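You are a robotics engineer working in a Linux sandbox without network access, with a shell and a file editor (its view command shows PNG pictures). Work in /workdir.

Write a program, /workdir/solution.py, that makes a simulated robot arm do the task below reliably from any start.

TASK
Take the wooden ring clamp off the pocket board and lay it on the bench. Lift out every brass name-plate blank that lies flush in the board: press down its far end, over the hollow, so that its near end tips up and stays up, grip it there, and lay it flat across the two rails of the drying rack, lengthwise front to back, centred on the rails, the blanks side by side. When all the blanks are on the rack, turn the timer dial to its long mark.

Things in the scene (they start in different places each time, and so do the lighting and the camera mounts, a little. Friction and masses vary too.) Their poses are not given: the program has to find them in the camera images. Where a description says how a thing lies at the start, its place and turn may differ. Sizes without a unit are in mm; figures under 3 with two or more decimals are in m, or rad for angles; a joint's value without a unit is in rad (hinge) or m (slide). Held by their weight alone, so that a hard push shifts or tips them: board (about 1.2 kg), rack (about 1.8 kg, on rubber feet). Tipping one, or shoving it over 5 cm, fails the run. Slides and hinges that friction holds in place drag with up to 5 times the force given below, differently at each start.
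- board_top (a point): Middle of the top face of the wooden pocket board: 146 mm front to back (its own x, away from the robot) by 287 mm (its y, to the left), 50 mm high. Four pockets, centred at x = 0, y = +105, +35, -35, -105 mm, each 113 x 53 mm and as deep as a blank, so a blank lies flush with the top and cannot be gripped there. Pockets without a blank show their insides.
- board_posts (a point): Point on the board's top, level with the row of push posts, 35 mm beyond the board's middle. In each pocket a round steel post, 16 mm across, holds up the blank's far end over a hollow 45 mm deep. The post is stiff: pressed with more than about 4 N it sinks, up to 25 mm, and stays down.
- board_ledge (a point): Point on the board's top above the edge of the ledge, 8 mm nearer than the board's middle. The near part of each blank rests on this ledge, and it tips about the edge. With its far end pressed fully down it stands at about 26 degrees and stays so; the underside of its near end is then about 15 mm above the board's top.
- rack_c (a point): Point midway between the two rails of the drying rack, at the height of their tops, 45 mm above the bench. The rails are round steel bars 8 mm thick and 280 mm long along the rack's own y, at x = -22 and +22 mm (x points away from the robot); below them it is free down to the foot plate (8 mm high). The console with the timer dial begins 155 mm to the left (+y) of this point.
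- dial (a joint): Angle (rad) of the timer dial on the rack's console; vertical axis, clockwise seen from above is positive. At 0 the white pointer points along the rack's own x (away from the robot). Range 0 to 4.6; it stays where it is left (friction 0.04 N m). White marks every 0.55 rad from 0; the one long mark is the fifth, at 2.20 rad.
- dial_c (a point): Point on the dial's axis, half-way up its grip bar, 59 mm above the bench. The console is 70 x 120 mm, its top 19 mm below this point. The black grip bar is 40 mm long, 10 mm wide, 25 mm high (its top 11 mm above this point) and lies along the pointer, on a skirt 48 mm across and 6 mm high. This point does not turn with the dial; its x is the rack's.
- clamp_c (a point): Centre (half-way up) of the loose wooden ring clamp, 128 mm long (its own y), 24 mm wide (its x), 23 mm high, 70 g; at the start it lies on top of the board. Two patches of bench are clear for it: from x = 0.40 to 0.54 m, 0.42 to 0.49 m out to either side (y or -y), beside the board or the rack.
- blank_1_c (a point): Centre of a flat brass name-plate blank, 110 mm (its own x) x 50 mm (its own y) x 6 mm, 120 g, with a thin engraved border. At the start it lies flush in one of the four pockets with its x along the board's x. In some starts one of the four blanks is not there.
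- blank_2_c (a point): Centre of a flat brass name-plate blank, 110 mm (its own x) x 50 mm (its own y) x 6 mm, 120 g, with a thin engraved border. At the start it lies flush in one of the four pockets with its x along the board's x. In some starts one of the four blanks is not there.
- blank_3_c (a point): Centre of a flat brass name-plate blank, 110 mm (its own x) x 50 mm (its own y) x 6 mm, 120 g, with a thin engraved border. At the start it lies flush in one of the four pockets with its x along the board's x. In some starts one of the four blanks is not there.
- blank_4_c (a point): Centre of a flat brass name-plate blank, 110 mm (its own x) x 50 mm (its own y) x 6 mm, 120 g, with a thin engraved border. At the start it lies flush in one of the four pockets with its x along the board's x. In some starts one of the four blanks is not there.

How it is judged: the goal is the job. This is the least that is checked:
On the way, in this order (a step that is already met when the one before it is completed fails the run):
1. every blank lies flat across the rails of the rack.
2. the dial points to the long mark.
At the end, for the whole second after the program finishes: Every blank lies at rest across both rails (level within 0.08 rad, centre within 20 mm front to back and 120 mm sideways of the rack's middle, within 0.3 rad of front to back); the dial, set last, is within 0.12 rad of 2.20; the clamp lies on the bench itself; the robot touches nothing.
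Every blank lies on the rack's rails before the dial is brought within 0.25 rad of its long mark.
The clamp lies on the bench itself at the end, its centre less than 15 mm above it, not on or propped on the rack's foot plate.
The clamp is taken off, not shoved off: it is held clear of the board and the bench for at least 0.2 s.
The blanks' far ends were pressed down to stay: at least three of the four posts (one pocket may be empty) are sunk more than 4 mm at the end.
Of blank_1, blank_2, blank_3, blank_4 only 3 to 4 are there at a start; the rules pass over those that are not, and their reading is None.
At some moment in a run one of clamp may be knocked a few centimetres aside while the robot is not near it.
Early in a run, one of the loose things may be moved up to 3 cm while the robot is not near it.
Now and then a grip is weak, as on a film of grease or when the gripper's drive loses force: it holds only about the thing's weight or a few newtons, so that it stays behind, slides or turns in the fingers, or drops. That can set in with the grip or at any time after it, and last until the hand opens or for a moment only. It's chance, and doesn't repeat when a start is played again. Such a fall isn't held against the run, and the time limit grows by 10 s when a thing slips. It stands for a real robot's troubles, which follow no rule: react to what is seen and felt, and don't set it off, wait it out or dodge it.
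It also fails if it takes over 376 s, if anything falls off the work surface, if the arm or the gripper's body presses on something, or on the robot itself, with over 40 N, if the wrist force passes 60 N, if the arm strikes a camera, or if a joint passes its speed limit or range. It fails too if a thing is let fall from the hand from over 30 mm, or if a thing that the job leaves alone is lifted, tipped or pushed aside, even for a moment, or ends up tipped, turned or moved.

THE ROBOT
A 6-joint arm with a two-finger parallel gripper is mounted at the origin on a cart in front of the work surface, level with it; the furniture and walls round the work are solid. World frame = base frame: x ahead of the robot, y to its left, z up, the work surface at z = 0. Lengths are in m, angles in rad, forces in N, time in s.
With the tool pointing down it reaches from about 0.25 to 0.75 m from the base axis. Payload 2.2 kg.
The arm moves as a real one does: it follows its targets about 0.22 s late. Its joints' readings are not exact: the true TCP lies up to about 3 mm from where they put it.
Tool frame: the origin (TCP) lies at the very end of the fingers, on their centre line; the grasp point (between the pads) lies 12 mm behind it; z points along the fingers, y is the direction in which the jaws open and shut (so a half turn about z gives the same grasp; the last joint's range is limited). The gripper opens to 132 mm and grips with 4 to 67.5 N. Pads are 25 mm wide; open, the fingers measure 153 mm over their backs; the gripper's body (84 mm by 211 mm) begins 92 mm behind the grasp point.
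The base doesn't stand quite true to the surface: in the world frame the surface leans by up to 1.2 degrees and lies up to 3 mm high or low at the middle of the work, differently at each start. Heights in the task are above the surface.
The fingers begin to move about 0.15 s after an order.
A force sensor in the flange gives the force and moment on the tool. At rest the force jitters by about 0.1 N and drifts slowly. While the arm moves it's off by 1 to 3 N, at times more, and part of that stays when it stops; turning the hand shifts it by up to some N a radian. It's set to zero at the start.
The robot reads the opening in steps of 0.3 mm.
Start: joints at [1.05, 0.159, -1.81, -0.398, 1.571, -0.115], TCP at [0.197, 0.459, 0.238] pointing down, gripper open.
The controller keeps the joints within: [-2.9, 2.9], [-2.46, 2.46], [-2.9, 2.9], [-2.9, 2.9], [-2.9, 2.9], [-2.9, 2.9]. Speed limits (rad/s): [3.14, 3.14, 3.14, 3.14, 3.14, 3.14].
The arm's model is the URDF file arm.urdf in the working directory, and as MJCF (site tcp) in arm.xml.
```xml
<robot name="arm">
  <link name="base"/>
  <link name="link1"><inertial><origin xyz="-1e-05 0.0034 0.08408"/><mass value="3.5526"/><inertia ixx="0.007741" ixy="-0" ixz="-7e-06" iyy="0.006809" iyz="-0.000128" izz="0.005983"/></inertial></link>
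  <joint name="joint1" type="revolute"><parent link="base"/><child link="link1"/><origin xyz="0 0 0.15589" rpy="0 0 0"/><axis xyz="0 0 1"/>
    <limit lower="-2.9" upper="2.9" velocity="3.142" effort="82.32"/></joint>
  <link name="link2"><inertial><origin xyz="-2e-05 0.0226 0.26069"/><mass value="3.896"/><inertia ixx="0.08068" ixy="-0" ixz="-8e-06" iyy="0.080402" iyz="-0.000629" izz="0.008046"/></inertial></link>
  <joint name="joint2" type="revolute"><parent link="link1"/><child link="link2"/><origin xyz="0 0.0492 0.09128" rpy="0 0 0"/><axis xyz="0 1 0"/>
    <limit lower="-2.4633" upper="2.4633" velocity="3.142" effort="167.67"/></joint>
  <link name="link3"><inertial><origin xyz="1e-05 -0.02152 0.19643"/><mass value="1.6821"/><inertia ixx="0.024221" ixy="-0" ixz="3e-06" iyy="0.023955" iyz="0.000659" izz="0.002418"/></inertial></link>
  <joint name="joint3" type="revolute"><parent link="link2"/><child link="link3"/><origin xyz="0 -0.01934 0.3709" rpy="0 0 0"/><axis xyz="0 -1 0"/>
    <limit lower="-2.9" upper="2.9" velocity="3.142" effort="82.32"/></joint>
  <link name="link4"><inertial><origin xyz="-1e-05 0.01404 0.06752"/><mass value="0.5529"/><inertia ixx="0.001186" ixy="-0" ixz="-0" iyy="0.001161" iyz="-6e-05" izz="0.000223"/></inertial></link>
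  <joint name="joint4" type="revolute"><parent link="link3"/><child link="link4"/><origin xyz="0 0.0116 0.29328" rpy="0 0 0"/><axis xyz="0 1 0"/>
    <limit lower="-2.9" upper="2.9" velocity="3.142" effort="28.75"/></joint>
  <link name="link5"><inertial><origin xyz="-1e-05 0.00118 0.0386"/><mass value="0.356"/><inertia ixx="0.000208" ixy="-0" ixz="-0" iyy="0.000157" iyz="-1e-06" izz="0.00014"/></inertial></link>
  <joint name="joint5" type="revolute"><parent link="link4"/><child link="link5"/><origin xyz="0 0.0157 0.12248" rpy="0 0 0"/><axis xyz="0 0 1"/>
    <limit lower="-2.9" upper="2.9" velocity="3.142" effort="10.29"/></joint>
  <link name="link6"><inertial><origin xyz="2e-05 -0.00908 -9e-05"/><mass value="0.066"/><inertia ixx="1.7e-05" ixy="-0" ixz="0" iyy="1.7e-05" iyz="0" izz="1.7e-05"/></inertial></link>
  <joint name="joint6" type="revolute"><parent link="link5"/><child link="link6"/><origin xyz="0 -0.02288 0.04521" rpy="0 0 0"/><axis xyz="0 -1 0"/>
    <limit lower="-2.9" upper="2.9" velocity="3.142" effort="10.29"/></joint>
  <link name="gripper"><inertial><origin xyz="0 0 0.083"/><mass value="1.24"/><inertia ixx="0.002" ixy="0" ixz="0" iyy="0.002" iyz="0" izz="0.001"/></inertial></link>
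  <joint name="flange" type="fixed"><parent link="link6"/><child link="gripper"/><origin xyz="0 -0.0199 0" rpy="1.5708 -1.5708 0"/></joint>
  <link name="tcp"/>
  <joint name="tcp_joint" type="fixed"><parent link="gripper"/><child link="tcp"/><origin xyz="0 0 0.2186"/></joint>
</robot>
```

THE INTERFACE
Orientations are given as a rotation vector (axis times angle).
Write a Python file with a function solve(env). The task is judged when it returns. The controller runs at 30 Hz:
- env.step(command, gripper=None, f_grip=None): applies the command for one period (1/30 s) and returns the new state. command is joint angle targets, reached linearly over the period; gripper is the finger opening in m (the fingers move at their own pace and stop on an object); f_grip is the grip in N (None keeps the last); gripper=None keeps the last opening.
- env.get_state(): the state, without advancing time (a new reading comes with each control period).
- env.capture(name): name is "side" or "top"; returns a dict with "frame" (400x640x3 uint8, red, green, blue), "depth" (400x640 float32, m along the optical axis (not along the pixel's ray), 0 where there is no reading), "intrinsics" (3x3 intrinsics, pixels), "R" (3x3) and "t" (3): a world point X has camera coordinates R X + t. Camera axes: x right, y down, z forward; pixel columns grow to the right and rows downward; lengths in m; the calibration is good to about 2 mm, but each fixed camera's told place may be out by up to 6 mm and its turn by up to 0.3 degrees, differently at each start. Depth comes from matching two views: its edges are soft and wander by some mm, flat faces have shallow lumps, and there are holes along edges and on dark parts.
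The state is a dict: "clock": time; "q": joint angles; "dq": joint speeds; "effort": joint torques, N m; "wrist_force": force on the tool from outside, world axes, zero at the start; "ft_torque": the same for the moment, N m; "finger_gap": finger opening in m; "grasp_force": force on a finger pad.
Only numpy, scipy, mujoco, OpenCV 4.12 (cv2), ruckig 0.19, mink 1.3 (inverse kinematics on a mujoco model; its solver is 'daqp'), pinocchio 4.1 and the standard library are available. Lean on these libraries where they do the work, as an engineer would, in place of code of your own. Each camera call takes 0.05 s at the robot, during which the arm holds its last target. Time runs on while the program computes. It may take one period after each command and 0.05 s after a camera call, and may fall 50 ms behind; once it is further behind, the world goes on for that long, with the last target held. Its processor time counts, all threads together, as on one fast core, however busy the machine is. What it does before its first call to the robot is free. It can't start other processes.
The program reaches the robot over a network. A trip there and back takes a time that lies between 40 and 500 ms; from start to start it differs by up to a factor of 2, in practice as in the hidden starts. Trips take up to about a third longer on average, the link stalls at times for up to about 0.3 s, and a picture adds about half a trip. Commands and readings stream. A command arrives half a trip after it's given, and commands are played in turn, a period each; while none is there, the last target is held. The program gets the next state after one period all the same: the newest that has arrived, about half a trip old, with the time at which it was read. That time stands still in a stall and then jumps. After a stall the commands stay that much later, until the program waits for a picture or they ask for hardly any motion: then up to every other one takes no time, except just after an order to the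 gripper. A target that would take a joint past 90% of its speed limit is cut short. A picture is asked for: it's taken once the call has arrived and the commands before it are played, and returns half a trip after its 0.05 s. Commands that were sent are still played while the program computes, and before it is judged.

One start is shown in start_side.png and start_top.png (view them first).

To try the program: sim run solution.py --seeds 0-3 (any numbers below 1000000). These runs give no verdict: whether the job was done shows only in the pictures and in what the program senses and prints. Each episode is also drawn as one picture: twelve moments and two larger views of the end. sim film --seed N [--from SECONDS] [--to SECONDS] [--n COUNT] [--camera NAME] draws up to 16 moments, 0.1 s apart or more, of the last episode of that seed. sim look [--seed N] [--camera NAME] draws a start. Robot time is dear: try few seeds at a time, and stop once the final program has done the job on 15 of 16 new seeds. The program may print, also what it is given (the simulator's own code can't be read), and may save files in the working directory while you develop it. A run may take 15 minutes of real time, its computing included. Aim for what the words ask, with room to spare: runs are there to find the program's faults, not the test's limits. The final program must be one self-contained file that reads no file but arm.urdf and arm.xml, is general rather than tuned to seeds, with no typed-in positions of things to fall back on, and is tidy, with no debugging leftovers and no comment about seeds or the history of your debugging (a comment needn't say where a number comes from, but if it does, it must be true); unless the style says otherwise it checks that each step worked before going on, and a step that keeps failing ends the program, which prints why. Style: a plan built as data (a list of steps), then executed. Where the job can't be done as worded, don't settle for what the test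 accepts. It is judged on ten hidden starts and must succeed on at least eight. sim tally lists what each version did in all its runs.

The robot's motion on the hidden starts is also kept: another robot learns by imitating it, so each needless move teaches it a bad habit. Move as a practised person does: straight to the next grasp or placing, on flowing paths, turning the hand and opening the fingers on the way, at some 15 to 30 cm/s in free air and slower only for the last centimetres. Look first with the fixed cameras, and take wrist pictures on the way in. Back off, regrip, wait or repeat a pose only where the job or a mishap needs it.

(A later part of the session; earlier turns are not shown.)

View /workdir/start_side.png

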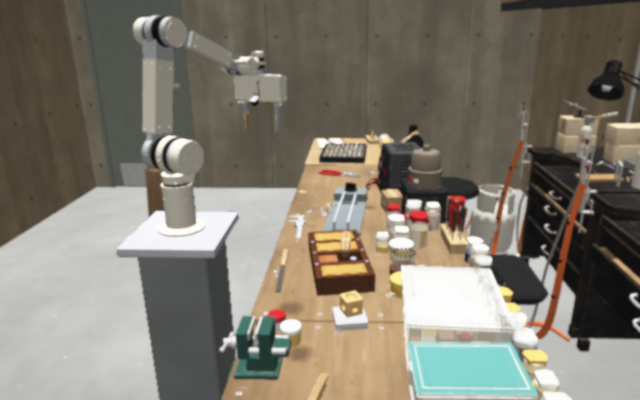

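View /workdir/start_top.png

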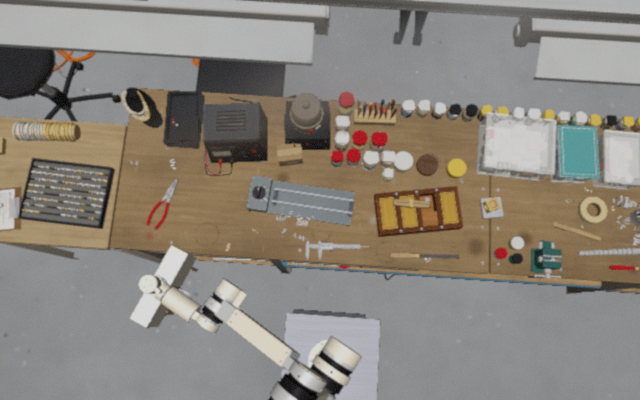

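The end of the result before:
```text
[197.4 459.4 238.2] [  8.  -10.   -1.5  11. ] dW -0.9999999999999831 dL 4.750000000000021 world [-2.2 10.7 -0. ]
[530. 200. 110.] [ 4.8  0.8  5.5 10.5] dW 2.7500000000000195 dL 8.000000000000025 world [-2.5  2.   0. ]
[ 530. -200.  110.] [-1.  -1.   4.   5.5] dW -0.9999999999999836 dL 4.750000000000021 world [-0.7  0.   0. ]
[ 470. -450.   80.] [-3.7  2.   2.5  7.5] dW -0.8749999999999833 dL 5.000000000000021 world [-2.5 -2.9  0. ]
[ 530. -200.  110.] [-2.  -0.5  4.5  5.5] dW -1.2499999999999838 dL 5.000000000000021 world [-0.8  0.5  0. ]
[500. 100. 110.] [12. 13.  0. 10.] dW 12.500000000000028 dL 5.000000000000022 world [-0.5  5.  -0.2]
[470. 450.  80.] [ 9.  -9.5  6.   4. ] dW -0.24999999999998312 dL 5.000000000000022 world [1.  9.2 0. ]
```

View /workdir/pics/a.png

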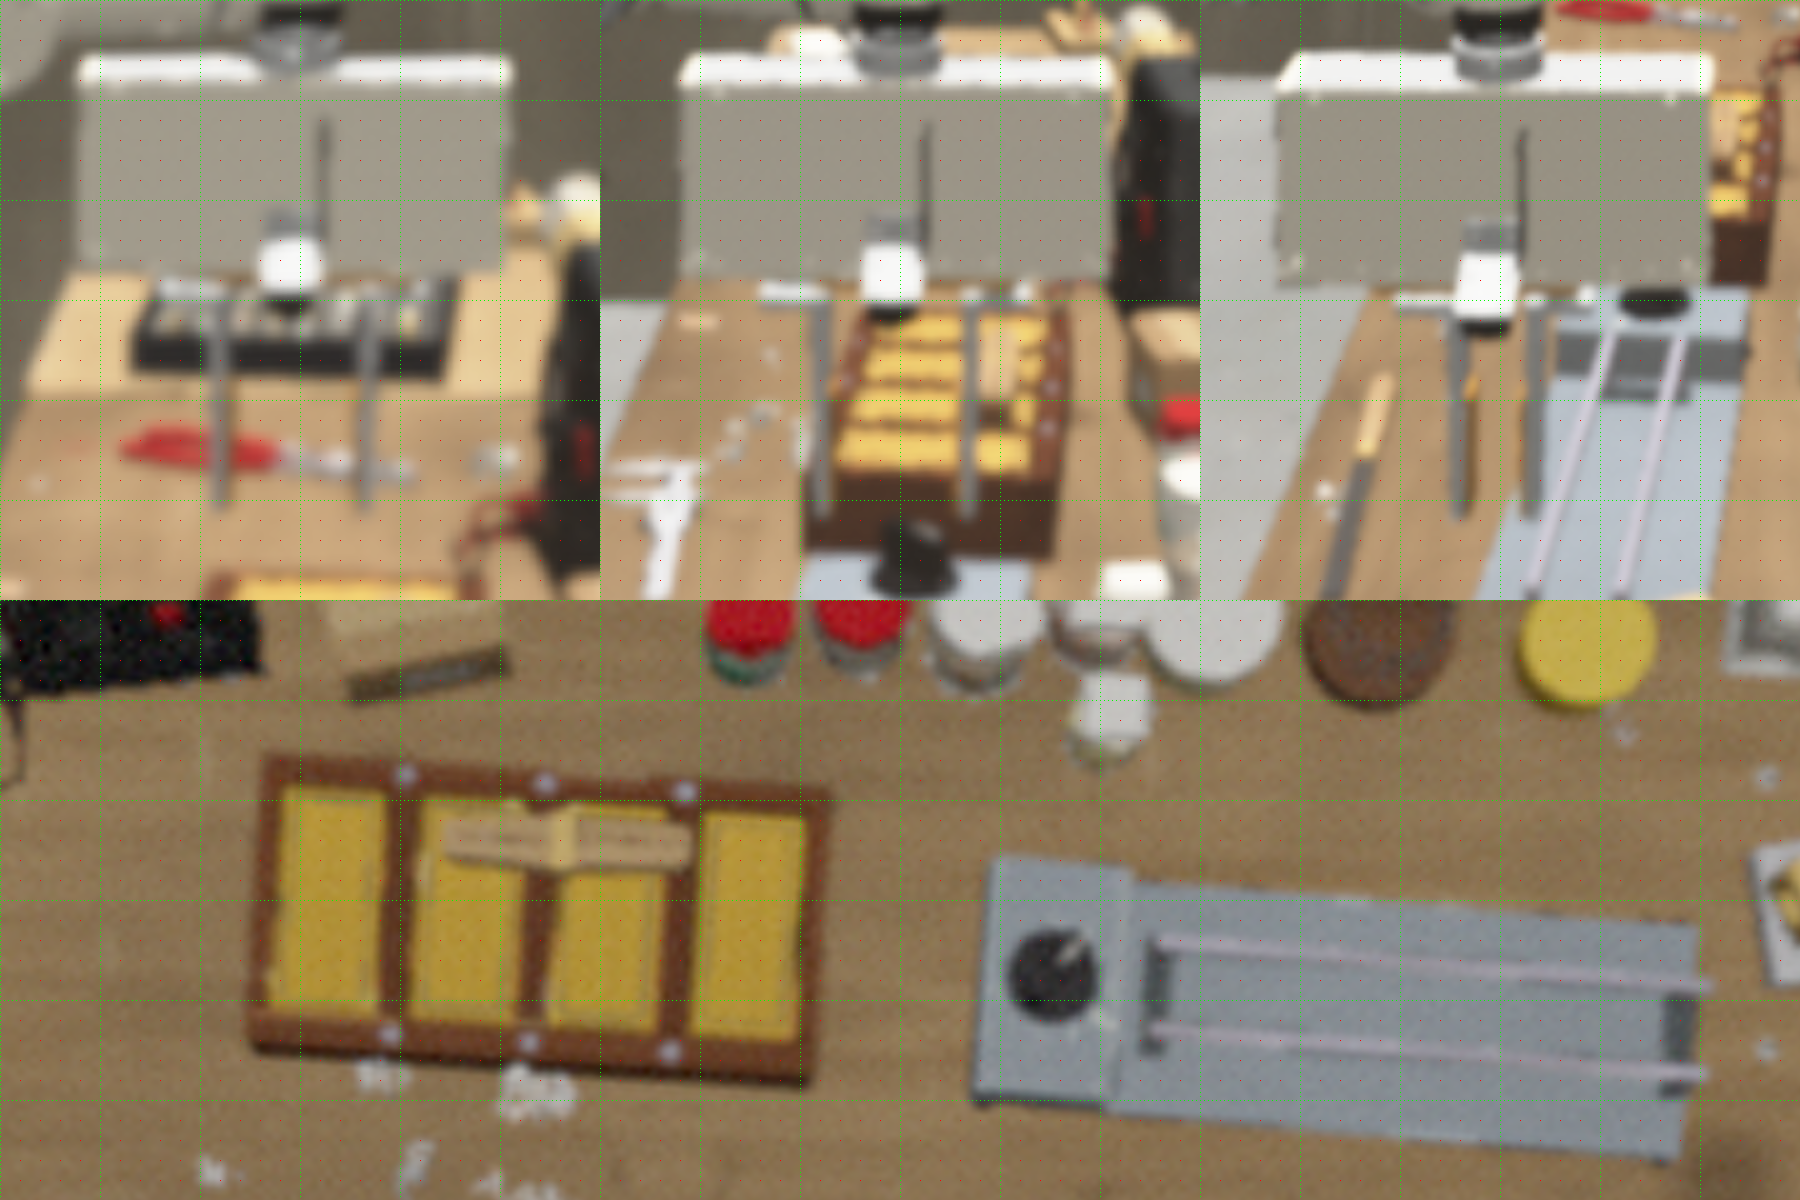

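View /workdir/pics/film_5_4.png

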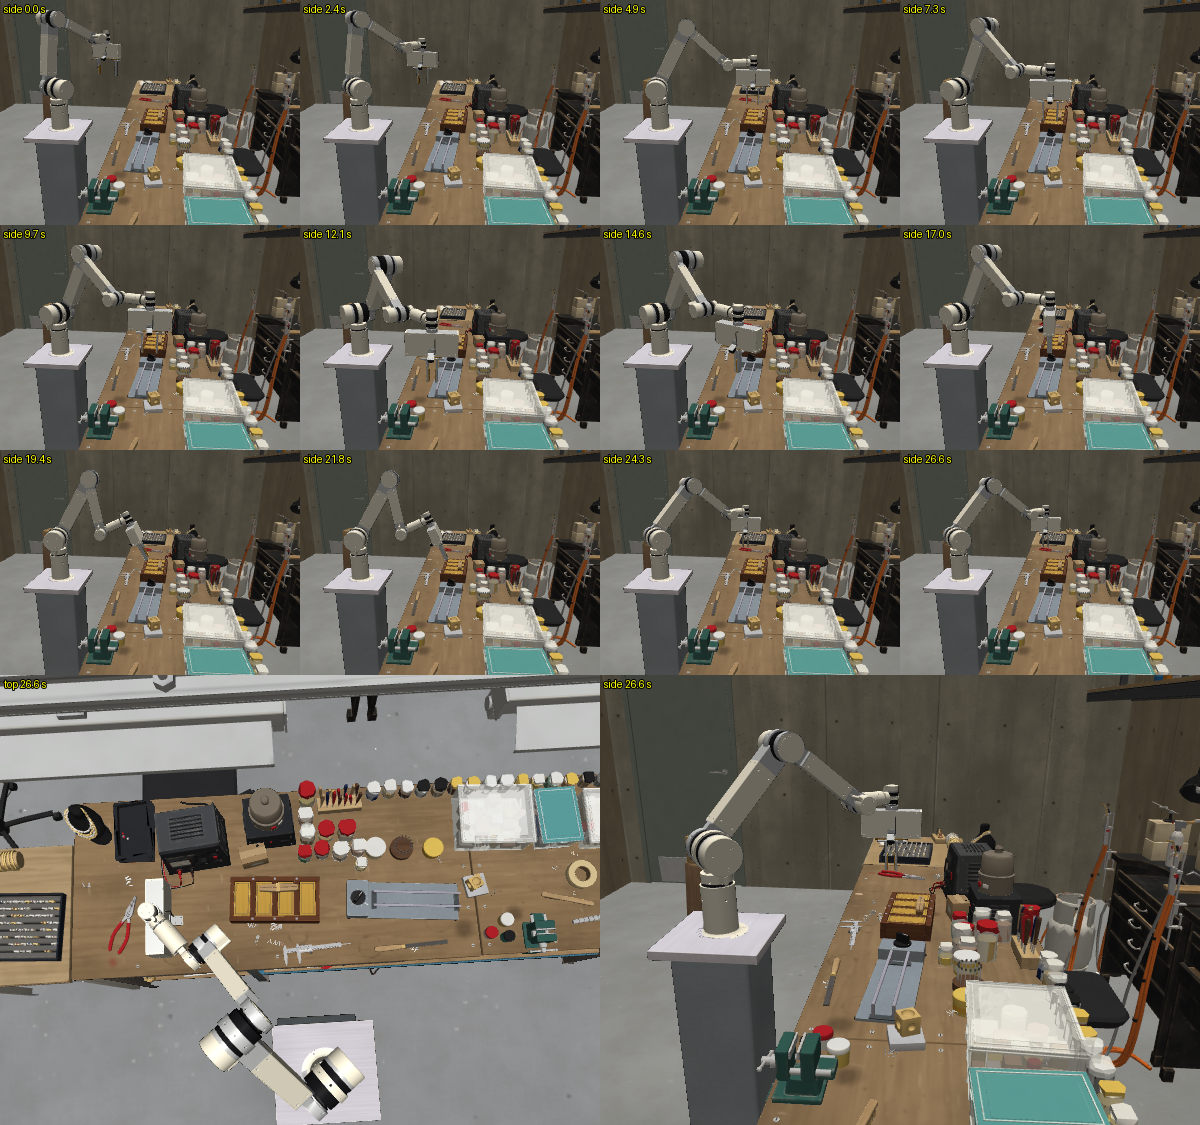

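```bash
cd /workdir; cat > dev/p1.py <<'E'
"""Clear the pocket board, move its brass blanks to the drying rack and set the timer.

Everything is planned in the bench frame: the base frame, leaned and raised to lie in the work
surface. A thing's pose is (x, y, yaw). The hand's pose is (x, y, z, yaw, pitch) of the TCP; at
yaw 0 the jaws close along y, and a negative pitch swings the finger tips ahead of the wrist.
"""
from collections import deque, namedtuple

import cv2
import mink
import mujoco
import numpy as np
import ruckig
from scipy.optimize import least_squares
from scipy.spatial.transform import Rotation

cv2.setNumThreads(1)

# Sizes of the things (m, rad).
BOARD_SIZE, BOARD_TOP = (0.146, 0.287), 0.050
POCKETS_Y = (0.105, 0.035, -0.035, -0.105)
LEDGE_X, FULL_TILT = -0.008, np.radians(26)
BLANK_SIZE, BLANK_THICK = (0.110, 0.050), 0.006
CLAMP_SIZE, CLAMP_HIGH = (0.024, 0.128), 0.023
PATCH_X, PATCH_Y = 0.470, 0.455  # middle of the clear patches named in the task
RAIL_X, RAIL_TOP, RAIL_LENGTH, RAIL_THICK = 0.022, 0.045, 0.280, 0.008
FOOT_SIZE, FOOT_Y, FOOT_TOP = (0.120, 0.365), 0.0425, 0.008
DIAL_Y, SKIRT_RADIUS, SKIRT_TOP, BAR_TOP, BAR_WIDTH = 0.190, 0.024, 0.046, 0.070, 0.010
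LONG_MARK = 2.20

# The gripper: its pads, and the top face of its body, which is the camera's calibration target.
PAD_WIDTH, FINGER_THICK = 0.025, 0.0105
BODY_SIZE, BODY_TOP = (0.053, 0.211), 0.215

E
cat > dev/p2.py <<'E'

class StepFailed(Exception):
    """A step did not have its effect."""


# ---------------------------------------------------------------- geometry

def on(pose, x, y):
    """Bench xy of the point (x, y) of a thing's own frame."""
    c, s = np.cos(pose[2]), np.sin(pose[2])
    return np.stack([pose[0] + c * x - s * y, pose[1] + s * x + c * y], axis=-1)


def within(pose, xy):
    """A thing's own (x, y) of a bench point."""
    d = np.asarray(xy)[..., :2] - pose[:2]
    return on((0, 0, -pose[2]), d[..., 0], d[..., 1])


def part(pose, x, y):
    """Pose of the part of a thing that lies at its own (x, y)."""
    return np.r_[on(pose, x, y), pose[2]]


def covers(pose, size, xy, margin=0.0):
    return np.all(np.abs(within(pose, xy)) < np.array(size) / 2 + margin, axis=-1)


def at_height(xy, z):
    return np.concatenate([xy, np.broadcast_to(z, xy.shape[:-1])[..., None]], axis=-1)


def placed(pose, points):
    """Bench coordinates of a thing's own 3-D points."""
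    return at_height(on(pose, points[..., 0], points[..., 1]), points[..., 2])


def wrap_half(angle):
    """An angle modulo a half turn, in [-pi/2, pi/2)."""
    return (angle + np.pi / 2) % np.pi - np.pi / 2


def outline(size, z, centre=(0.0, 0.0), ends=True):
    """Rows (point, outward normal) along a level rectangle's sides, corners left out."""
    rows = []
    for axis in (0, 1) if ends else (0,):
        across, along = np.eye(3)[axis], np.eye(3)[1 - axis]
        half = size[1 - axis] / 2 - 0.006
        for sign in (1, -1):
            middle = np.r_[centre, z] + sign * across * size[axis] / 2
            rows += [(middle + along * s, sign * across)
                     for s in np.linspace(-half, half, int(half / 0.002) + 1)]
    return np.array(rows)


class Bench:
    """The bench frame within the base frame."""

    def __init__(self):
        self.R, self.t = np.eye(3), np.zeros(3)

    def to_base(self, points):
        return points @ self.R.T + self.t

    def from_base(self, points):
        return (points - self.t) @ self.R

    def level(self, shots):
        """Take the surface's lean from the depth images; its height is found later, by touch."""
        slopes, middles = [], []
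        for shot in shots:
            p = point_cloud(shot, shot["R"], shot["t"])[::2, ::2].reshape(-1, 3)
            p = p[(np.abs(p[:, 2]) < 0.04) & (p[:, 0] > 0.3) & (np.hypot(p[:, 0], p[:, 1]) < 0.9)]
            A = np.c_[p[:, :2], np.ones(len(p))]
            plane = np.array([0, 0, np.median(p[:, 2])])
            for band in (0.02, 0.012, 0.008, 0.008, 0.008):
                near = np.abs(A @ plane - p[:, 2]) < band
                plane = np.linalg.lstsq(A[near], p[near, 2], rcond=None)[0]
            slopes.append(plane[:2])
            middles.append(p[near, :2].mean(axis=0))
        sx, sy = np.mean(slopes, axis=0)
        self.R = Rotation.from_rotvec([sy, -sx, 0]).as_matrix()
        middle = np.r_[middles[0], 0.0]
        self.t = middle - self.R @ middle


# ---------------------------------------------------------------- cameras

def point_cloud(shot, R, t):
    """A point for each pixel, from the smoothed depth; NaN where there is no reading."""
    K, valid = shot["intrinsics"], shot["depth"] > 0
    weight = cv2.blur(valid.astype(np.float32), (3, 3))
    depth = cv2.blur(shot["depth"], (3, 3)) / np.where(valid, weight, np.float32("nan"))
    v, u = np.indices(depth.shape, dtype=np.float32)
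    pixels = np.stack([u * depth, v * depth, depth], axis=-1)
    return cv2.transform(pixels, np.c_[R.T @ np.linalg.inv(K), -R.T @ t])


def sample(image, uv):
    uv = uv.astype(np.float32)
    return cv2.remap(image, uv[..., 0], uv[..., 1], cv2.INTER_LINEAR)


class View:
    """One picture, with the camera's corrected pose in the bench frame."""

    def __init__(self, shot, bench, correction=np.zeros(6)):
        turn = Rotation.from_rotvec(correction[:3]).as_matrix()
        R, t = turn @ shot["R"], turn @ shot["t"] + correction[3:]
        self.shot, self.R, self.t = shot, R @ bench.R, R @ bench.t + t

    @cached_property
    def rgb(self):
        return self.shot["frame"].astype(np.float32)

    @cached_property
    def blue(self):
        return self.rgb[..., 2].copy()

    @cached_property
    def yellow(self):
        return self.rgb[..., 1] - self.blue

    @cached_property
    def brass(self):
        """How much each pixel looks like brass, 0 to 1."""
        return np.clip((self.yellow / (self.rgb[..., 0] + 20) - 0.28) / 0.10, 0, 1)

    @cached_property
    def height(self):
        z = point_cloud(self.shot, self.R, self.t)[..., 2]
        known = np.nan_to_num(z, nan=-1.0)
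        return np.where(np.isnan(z), cv2.dilate(known, np.ones((5, 5))), known)

    @cached_property
    def blocked(self):
        """1 where something tall, such as the arm, hides the work."""
        return cv2.dilate((self.height > 0.13).astype(np.float32), np.ones((3, 3)))

    def project(self, points):
        p = (points @ self.R.T + self.t) @ self.shot["intrinsics"].T
        return p[..., :2] / p[..., 2:]

    def patch(self, image, pose, size, z):
        """Image values over a level rectangle."""
        x, y = np.meshgrid(*(np.linspace(-s / 2, s / 2, int(s / 0.003) + 2) for s in size),
                           indexing="ij")
        return sample(image, self.project(at_height(on(pose, x, y), z)))

    def edges(self, image, points, normals, reach, contrast):
        """Find where the image falls most steeply along each normal.

        Returns which points have such an edge, its pixel, and the normal's image direction.
        """
        s = np.arange(-reach - 0.002, reach + 0.00201, 0.00025)
        uv = self.project(points[:, None] + s[:, None] * normals[:, None])
        profile = cv2.GaussianBlur(sample(image, uv), (17, 1), 4)
        fall = profile[:, :-16] - profile[:, 16:]
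        best, rows = fall.argmax(axis=1), np.arange(len(points))
        found = (fall[rows, best] > contrast) & (best > 0) & (best < fall.shape[1] - 1)
        direction = uv[:, -1] - uv[:, 0]
        direction /= np.linalg.norm(direction, axis=1, keepdims=True)
        return found, uv[rows, best + 8][found], direction[found]

    def edge_errors(self, points, pixels, directions):
        return np.sum((self.project(points) - pixels) * directions, axis=1)

    def refine(self, pose, features):
        """Fit a pose to edges; features are (image, outline in the thing's frame, contrast)."""
        for reach in (0.006, 0.003):
            matches = []
            for image, rim, contrast in features:
                hidden = sample(self.blocked, self.project(placed(pose, rim[None, :, 0])))[0] > 0
                found, uv, direction = self.edges(image, placed(pose, rim[:, 0]),
                                                  placed((0, 0, pose[2]), rim[:, 1]), reach,
                                                  np.where(hidden, np.inf, contrast))
                matches.append((rim[found, 0], uv, direction))
            own, uv, direction = map(np.concatenate, zip(*matches))
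            start = np.array(pose)
            pose = least_squares(
                lambda p: np.r_[self.edge_errors(placed(p, own), uv, direction),
                                (p - start) * (100, 100, 5)],
                start, loss="cauchy", f_scale=0.4, ftol=1e-4).x
        return pose


class HandEye:
    """Corrects the top camera's told pose from sightings of the gripper's body."""

    SPREAD = np.r_[[np.radians(0.2)] * 3, [0.004] * 3]

    def __init__(self):
        self.correction = np.zeros(6)
        self.sightings = []

    def add(self, shot, tcp_position, tcp_rotation):
        rim = outline(BODY_SIZE, -BODY_TOP)
        rim = rim[np.abs(rim[:, 0, 1]) > 0.055] @ tcp_rotation.T  # the wrist hides the middle
        points, normals = rim[:, 0] + tcp_position, rim[:, 1]
        blue = shot["frame"][..., 2].astype(np.float32)
        for reach in (0.009 if self.sightings else 0.018, 0.003):
            view = View(shot, Bench(), self.correction)
            found, uv, direction = view.edges(blue, points, normals, reach, 12)
            sighting = (points[found], uv, direction)
            seen = [np.concatenate(column) for column in zip(*self.sightings, sighting)]
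            self.correction = least_squares(
                lambda c: np.r_[View(shot, Bench(), c).edge_errors(*seen),
                                np.tile(0.15 * c / self.SPREAD, 16)],
                self.correction, loss="cauchy", f_scale=0.5, x_scale=self.SPREAD, ftol=1e-4).x
        self.sightings.append(sighting)


# ---------------------------------------------------------------- finding things

class Plan2D:
    """A square grid over part of the bench, on which shapes are searched."""

    def __init__(self, low, high, cell):
        self.cell = cell
        self.xy = np.stack(np.meshgrid(np.arange(low[0], high[0], cell),
                                       np.arange(low[1], high[1], cell), indexing="ij"), axis=-1)

    def draw(self, view, image, z):
        return sample(image, view.project(at_height(self.xy, z)))

    def search(self, evidence, size, border, yaws):
        """Pose and score of the rectangle that holds the most evidence, less that of its border."""
        n = int((np.hypot(*size) / 2 + border) / self.cell) + 1
        offsets = np.moveaxis(np.mgrid[-n:n + 1, -n:n + 1], 0, -1) * self.cell
        best = (None, -np.inf)
        for yaw in yaws:
            out = (np.abs(within(np.r_[0, 0, yaw], offsets)) - np.array(size) / 2).max(axis=-1)
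            inside = np.clip(0.5 - out / self.cell, 0, 1)
            around = (out < border) * (1 - inside)
            kernel = inside / inside.sum() - 0.7 * around / around.sum()
            score = cv2.filter2D(evidence.astype(np.float32), -1, kernel.astype(np.float32),
                                 borderType=cv2.BORDER_CONSTANT)
            cell = np.unravel_index(score.argmax(), score.shape)
            if score[cell] > best[1]:
                best = (np.r_[self.xy[cell], yaw], score[cell])
        return best


REACH = Plan2D((0.30, -0.60), (0.75, 0.60), 0.004)
FACING = np.arange(-0.6, 0.61, 0.06)
ANY_TURN = np.arange(-np.pi / 2, np.pi / 2, np.pi / 30)


def find_board(view):
    raised = np.abs(REACH.draw(view, view.height, BOARD_TOP) - BOARD_TOP) < 0.025
    rgb = REACH.draw(view, view.rgb, BOARD_TOP)
    warm = rgb[..., 0] > 1.4 * rgb[..., 2]
    rough, score = REACH.search(raised & warm, BOARD_SIZE, 0.02, FACING)
    if score < 0.45:
        raise StepFailed("the board is not to be seen")
    # Depth edges wander, so the pose is taken from the blanks' outlines.
    rim = np.concatenate([outline(BLANK_SIZE, BOARD_TOP, (0, y)) for y in POCKETS_Y])[::4]
    shifts = np.mgrid[-0.015:0.015:7j, -0.015:0.015:7j, -0.12:0.12:9j].reshape(3, -1)
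    poses = (rough[:, None] + shifts)[..., None]
    inner, outer = (sample(view.brass, view.project(placed(poses, rim[:, 0] + d * rim[:, 1])))
                    for d in (-0.004, 0.004))
    return refine_board(view, poses[:, (inner - outer).sum(axis=1).argmax(), 0])


def refine_board(view, board):
    rims = [outline(BLANK_SIZE, BOARD_TOP, (0, y)) for y in full_pockets(view, board)]
    return view.refine(board, [(view.yellow, rim, 12) for rim in rims]) if rims else board


def full_pockets(view, board):
    return [y for y in POCKETS_Y
            if view.patch(view.brass, part(board, 0, y), (0.100, 0.040), BOARD_TOP).mean() > 0.4]


def find_rack(view):
    rgb = REACH.draw(view, view.rgb, FOOT_TOP)
    low = np.abs(REACH.draw(view, view.height, FOOT_TOP) - 0.02) < 0.045
    grey = (rgb[..., 2] > 0.85 * rgb[..., 0]) & (rgb[..., 2] > 60)
    foot, score = REACH.search(low & grey, FOOT_SIZE, 0.02, FACING)
    if score < 0.5:
        raise StepFailed("the rack is not to be seen")
    return refine_rack(view, refine_rack(view, part(foot, 0, -FOOT_Y)))


def refine_rack(view, rack):
    rails = [outline((RAIL_THICK, RAIL_LENGTH - 0.04), RAIL_TOP - RAIL_THICK / 2, (x, 0), False)
             for x in (RAIL_X, -RAIL_X)]
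    turn = np.linspace(0, 2 * np.pi, 48, endpoint=False)
    radial = np.c_[np.cos(turn), np.sin(turn), 0 * turn]
    skirt = np.stack([(0, DIAL_Y, SKIRT_TOP - 0.003) + SKIRT_RADIUS * radial, -radial], axis=1)
    red = view.rgb[..., 0].copy()
    return view.refine(rack, [(red, rim, 8) for rim in rails] + [(view.blue, skirt, 12)])


def read_dial(view, rack):
    """The angle of the white pointer on the grip bar."""
    angles, radii = np.arange(-0.6, 5.2, 0.01), np.linspace(0.006, 0.016, 8)
    xy = on(rack, np.outer(np.cos(angles), radii), DIAL_Y - np.outer(np.sin(angles), radii))
    ring = sample(view.rgb, view.project(at_height(xy, BAR_TOP)))[..., 0].mean(axis=1)
    ridge = gaussian_filter1d(ring, 12) - gaussian_filter1d(ring, 50)
    return angles[ridge.argmax()]


def support_height(board, rack, xy):
    """Height of what a loose thing would rest on at xy."""
    return np.select([covers(board, BOARD_SIZE, xy),
                      covers(rack, (2 * RAIL_X + RAIL_THICK, RAIL_LENGTH), xy),
                      covers(part(rack, 0, DIAL_Y), CONSOLE_SIZE, xy),
                      covers(part(rack, 0, FOOT_Y), FOOT_SIZE, xy)],
                     [BOARD_TOP, RAIL_TOP, CONSOLE_TOP, FOOT_TOP], 0.0)


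def find_clamp(view, board, first_view):
    """The clamp's pose and the height it rests on: pale wood on the board, or new on the bench."""
    rgb = REACH.draw(view, view.rgb, BOARD_TOP + CLAMP_HIGH)
    wood = (rgb[..., 0] > 1.25 * rgb[..., 2]) & covers(board, BOARD_SIZE, REACH.xy, 0.06)
    wood &= REACH.draw(view, view.height, BOARD_TOP + CLAMP_HIGH) > np.median(
        view.patch(view.height, board, BOARD_SIZE, BOARD_TOP)) - 0.012
    dull = np.median(view.patch(view.blue, board, BOARD_SIZE, BOARD_TOP))
    pale = wood * np.clip((rgb[..., 2] / dull - 1.25) / 0.5, 0, 1)
    pale *= 1 - REACH.draw(view, view.blocked, BOARD_TOP + CLAMP_HIGH)
    pose, score = REACH.search(pale, CLAMP_SIZE, 0.010, ANY_TURN)
    rest, image = BOARD_TOP, view.blue
    if view is not first_view:
        change = np.abs(view.rgb - first_view.rgb).mean(axis=-1)
        new = np.clip(change / 15, 0, 1) + np.clip((view.height - first_view.height) / 0.012, 0, 1)
        new *= (1 - view.blocked) * (1 - first_view.blocked) * (1 - view.brass) / 2
        fallen = REACH.draw(view, new, CLAMP_HIGH) * ~covers(board, BOARD_SIZE, REACH.xy)
        other, other_score = REACH.search(fallen, CLAMP_SIZE, 0.010, ANY_TURN)
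        if other_score > score:
            pose, score, rest, image = other, other_score, 0.0, change
    if score < 0.25:
        raise StepFailed("the clamp is not to be seen")
    return view.refine(pose, [(image, outline(CLAMP_SIZE, rest + 0.8 * CLAMP_HIGH), 8)]), rest

E
sed -i 's/^from collections import deque, namedtuple/&\nfrom functools import cached_property/; s/^from scipy.optimize/from scipy.ndimage import gaussian_filter1d\n&/; s/^LONG_MARK/CONSOLE_SIZE, CONSOLE_TOP = (0.120, 0.070), 0.040\n&/' dev/p1.py
cat dev/p1.py dev/p2.py > solution.py
cat > dev/t1.py <<'E'
import sys,glob,pickle,time;sys.path[:0]=['.','dev']
from solution import *
import probe as P
np.set_printoptions(precision=4,suppress=True,linewidth=200)
def fk(q):
    P.cfg.update(q);T=P.cfg.get_transform_frame_to_world('tcp','site').as_matrix();return T[:3,3],T[:3,:3]
log,pics=pickle.load(open('data/probe.pkl','rb'))
S=[(o['top'][k],o['side'][k]) for o in (pickle.load(open(f,'rb')) for f in sorted(glob.glob('data/c_*'))) for k in (0,3)]+[pics[0][:2]]
out=[]
for a,b in S:
    t=time.time();B=Bench();B.level([a]);n1=B.R[:2,2];B.level([b]);n2=B.R[:2,2];B.level([a,b]);t1=time.time()
    H=HandEye();H.add(a,*fk(pics[0][2]['q']));v=View(a,B,H.correction);t2=time.time()
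    bd=find_board(v);rk=find_rack(v);t3=time.time();cl,z=find_clamp(v,bd,v);d=read_dial(v,rk)
    print(n1,n2,H.correction,bd,full_pockets(v,bd),rk,cl,round(d,2),np.diff([t,t1,t2,t3,time.time()]).round(2))
    im=cv2.resize(a['frame'][...,::-1],None,fx=5,fy=5,interpolation=cv2.INTER_CUBIC)
    pts=[placed(bd,outline(BLANK_SIZE,.05,(0,y))[:,0]) for y in full_pockets(v,bd)]+[placed(bd,outline(BOARD_SIZE,.05)[:,0]),placed(cl,outline(CLAMP_SIZE,.07)[:,0]),placed(rk,outline((.044,.28),.043)[:,0]),placed(rk,outline(FOOT_SIZE,.008,(0,FOOT_Y))[:,0]),placed(rk,np.array([[r*np.cos(d),DIAL_Y-r*np.sin(d),.07] for r in (0,.01,.02,.03)]))]
    for u in v.project(np.concatenate(pts)): cv2.circle(im,tuple((u*5+2).round().astype(int)),1,(0,255,0),-1)
    out.append(im[800:1280,950:2500])
cv2.imwrite('pics/a.png',np.vstack(out[0:8:2]))
import solution
for top in (.205,.21,.215,.2186,.225):
  solution.BODY_TOP=top;H=HandEye();print(top)
  for a,b,s in pics:
    H.add(a,*fk(s['q']));X=np.array([[.55,.2,.05],[.55,-.2,.05]])
    if top==.215:print(((View(a,Bench(),H.correction).project(X)-View(a,Bench()).project(X))*3.4).ravel(),len(H.sightings[-1][0]))
  print(H.correction,[np.median(np.abs(View(a,Bench(),H.correction).edge_errors(*s))).round(3) for s in H.sightings])
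E
python dev/t1.py
```

View /workdir/pics/a.png

```text
[-0.0071 -0.0158] [-0.0064 -0.019 ] [ 0.0022 -0.0011  0.0001 -0.0005 -0.0029 -0.0027] [0.5505 0.268  0.0039] [0.105, 0.035, -0.105] [ 0.4657 -0.3267 -0.109 ] [ 0.5688  0.2327 -0.2979] 0.89 [0.02 0.01 0.14 0.08]
[-0.0057 -0.0142] [-0.0026 -0.0191] [ 0.0023 -0.0013 -0.0001 -0.0006 -0.0031 -0.0033] [0.5499 0.2674 0.0069] [0.105, 0.035, -0.105] [ 0.465  -0.3272 -0.1094] [ 0.5685  0.2322 -0.3017] 0.88 [0.02 0.01 0.14 0.07]
[ 0.0086 -0.0028] [ 0.0125 -0.0001] [-0.0016 -0.0029 -0.0005 -0.0024  0.0007 -0.0025] [ 0.5153 -0.2991  0.051 ] [0.105, 0.035, -0.105] [ 0.5277  0.1122 -0.0244] [ 0.5063 -0.3297  0.0656] 0.13 [0.02 0.01 0.14 0.08]
[ 0.0098 -0.0007] [0.014  0.0008] [-0.0016 -0.0029 -0.0006 -0.0026  0.0008 -0.002 ] [ 0.515  -0.2991  0.0491] [0.105, 0.035, -0.105] [ 0.5276  0.1121 -0.0249] [ 0.5061 -0.3308  0.0716] 0.13 [0.02 0.01 0.14 0.08]
[ 0.0015 -0.0127] [-0.0025 -0.0175] [ 0.0019 -0.0003  0.0008 -0.0002 -0.003  -0.0019] [ 0.5104  0.2802 -0.179 ] [0.105, 0.035, -0.035] [ 0.5359 -0.1551  0.0502] [0.5495 0.2943 0.0199] 0.45 [0.02 0.01 0.14 0.07]
[ 0.0003 -0.0117] [ 0.0016 -0.0176] [ 0.0016 -0.0002  0.0019 -0.0003 -0.003  -0.0019] [ 0.5107  0.2803 -0.1786] [0.105, 0.035, -0.035] [ 0.5365 -0.1548  0.0518] [0.5499 0.2945 0.0208] 0.47 [0.02 0.01 0.14 0.07]
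[-0.025  -0.0038] [-0.019  -0.0043] [ 0.0001  0.0018 -0.0018  0.0022 -0.0005 -0.0022] [ 0.5117 -0.282   0.0407] [0.105, -0.035, -0.105] [ 0.5294  0.1186 -0.0813] [ 0.5356 -0.3234 -0.0798] 0.1 [0.02 0.01 0.14 0.08]
[-0.0251 -0.0036] [-0.0243 -0.0016] [ 0.0002  0.0017 -0.0019  0.002  -0.0006 -0.0021] [ 0.5121 -0.2819  0.0344] [0.105, -0.035, -0.105] [ 0.5294  0.1184 -0.081 ] [ 0.5354 -0.3241 -0.0864] 0.12 [0.02 0.01 0.14 0.07]
[0.0045 0.0039] [ 0.019  -0.0006] [-0.0013 -0.0011  0.0006 -0.0014  0.0007 -0.0006] [ 0.5448  0.1277 -0.0599] [0.105, 0.035, -0.035, -0.105] [ 0.4998 -0.32   -0.0828] [ 0.5775  0.114  -0.0787] 0.65 [0.02 0.01 0.14 0.08]
0.205
[-0.0011 -0.0012  0.0039 -0.0018  0.0018 -0.0072] [np.float64(0.227), np.float64(0.171), np.float64(0.213), np.float64(0.18), np.float64(0.164), np.float64(0.816), np.float64(0.173)]
0.21
[-0.0016 -0.0011  0.0037 -0.0019  0.002  -0.0023] [np.float64(0.227), np.float64(0.146), np.float64(0.224), np.float64(0.151), np.float64(0.179), np.float64(0.725), np.float64(0.178)]
0.215
[-3.3038  2.8681 -3.1805  3.1191] 66
[-3.7042  4.5335 -4.2707  5.4651] 51
[-3.7536  4.5437 -4.3785  6.0758] 54
[-3.6709  4.5536 -4.2679  6.1191] 65
[-3.585   4.6287 -4.1827  6.2704] 66
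[-3.4334  5.623  -4.0139  6.9883] 66
[-3.7157  5.3666 -4.2145  6.8668] 62
[-0.0019 -0.0013  0.0037 -0.0016  0.0026  0.0025] [np.float64(0.249), np.float64(0.17), np.float64(0.219), np.float64(0.155), np.float64(0.156), np.float64(0.359), np.float64(0.172)]
0.2186
[-0.0011 -0.0021  0.0041 -0.0004  0.004   0.006 ] [np.float64(0.177), np.float64(0.134), np.float64(0.228), np.float64(0.172), np.float64(0.168), np.float64(0.097), np.float64(0.17)]
0.225
[-0.0008 -0.0024  0.0043  0.0002  0.0053  0.0123] [np.float64(0.143), np.float64(0.129), np.float64(0.216), np.float64(0.162), np.float64(0.189), np.float64(0.683), np.float64(0.165)]
```

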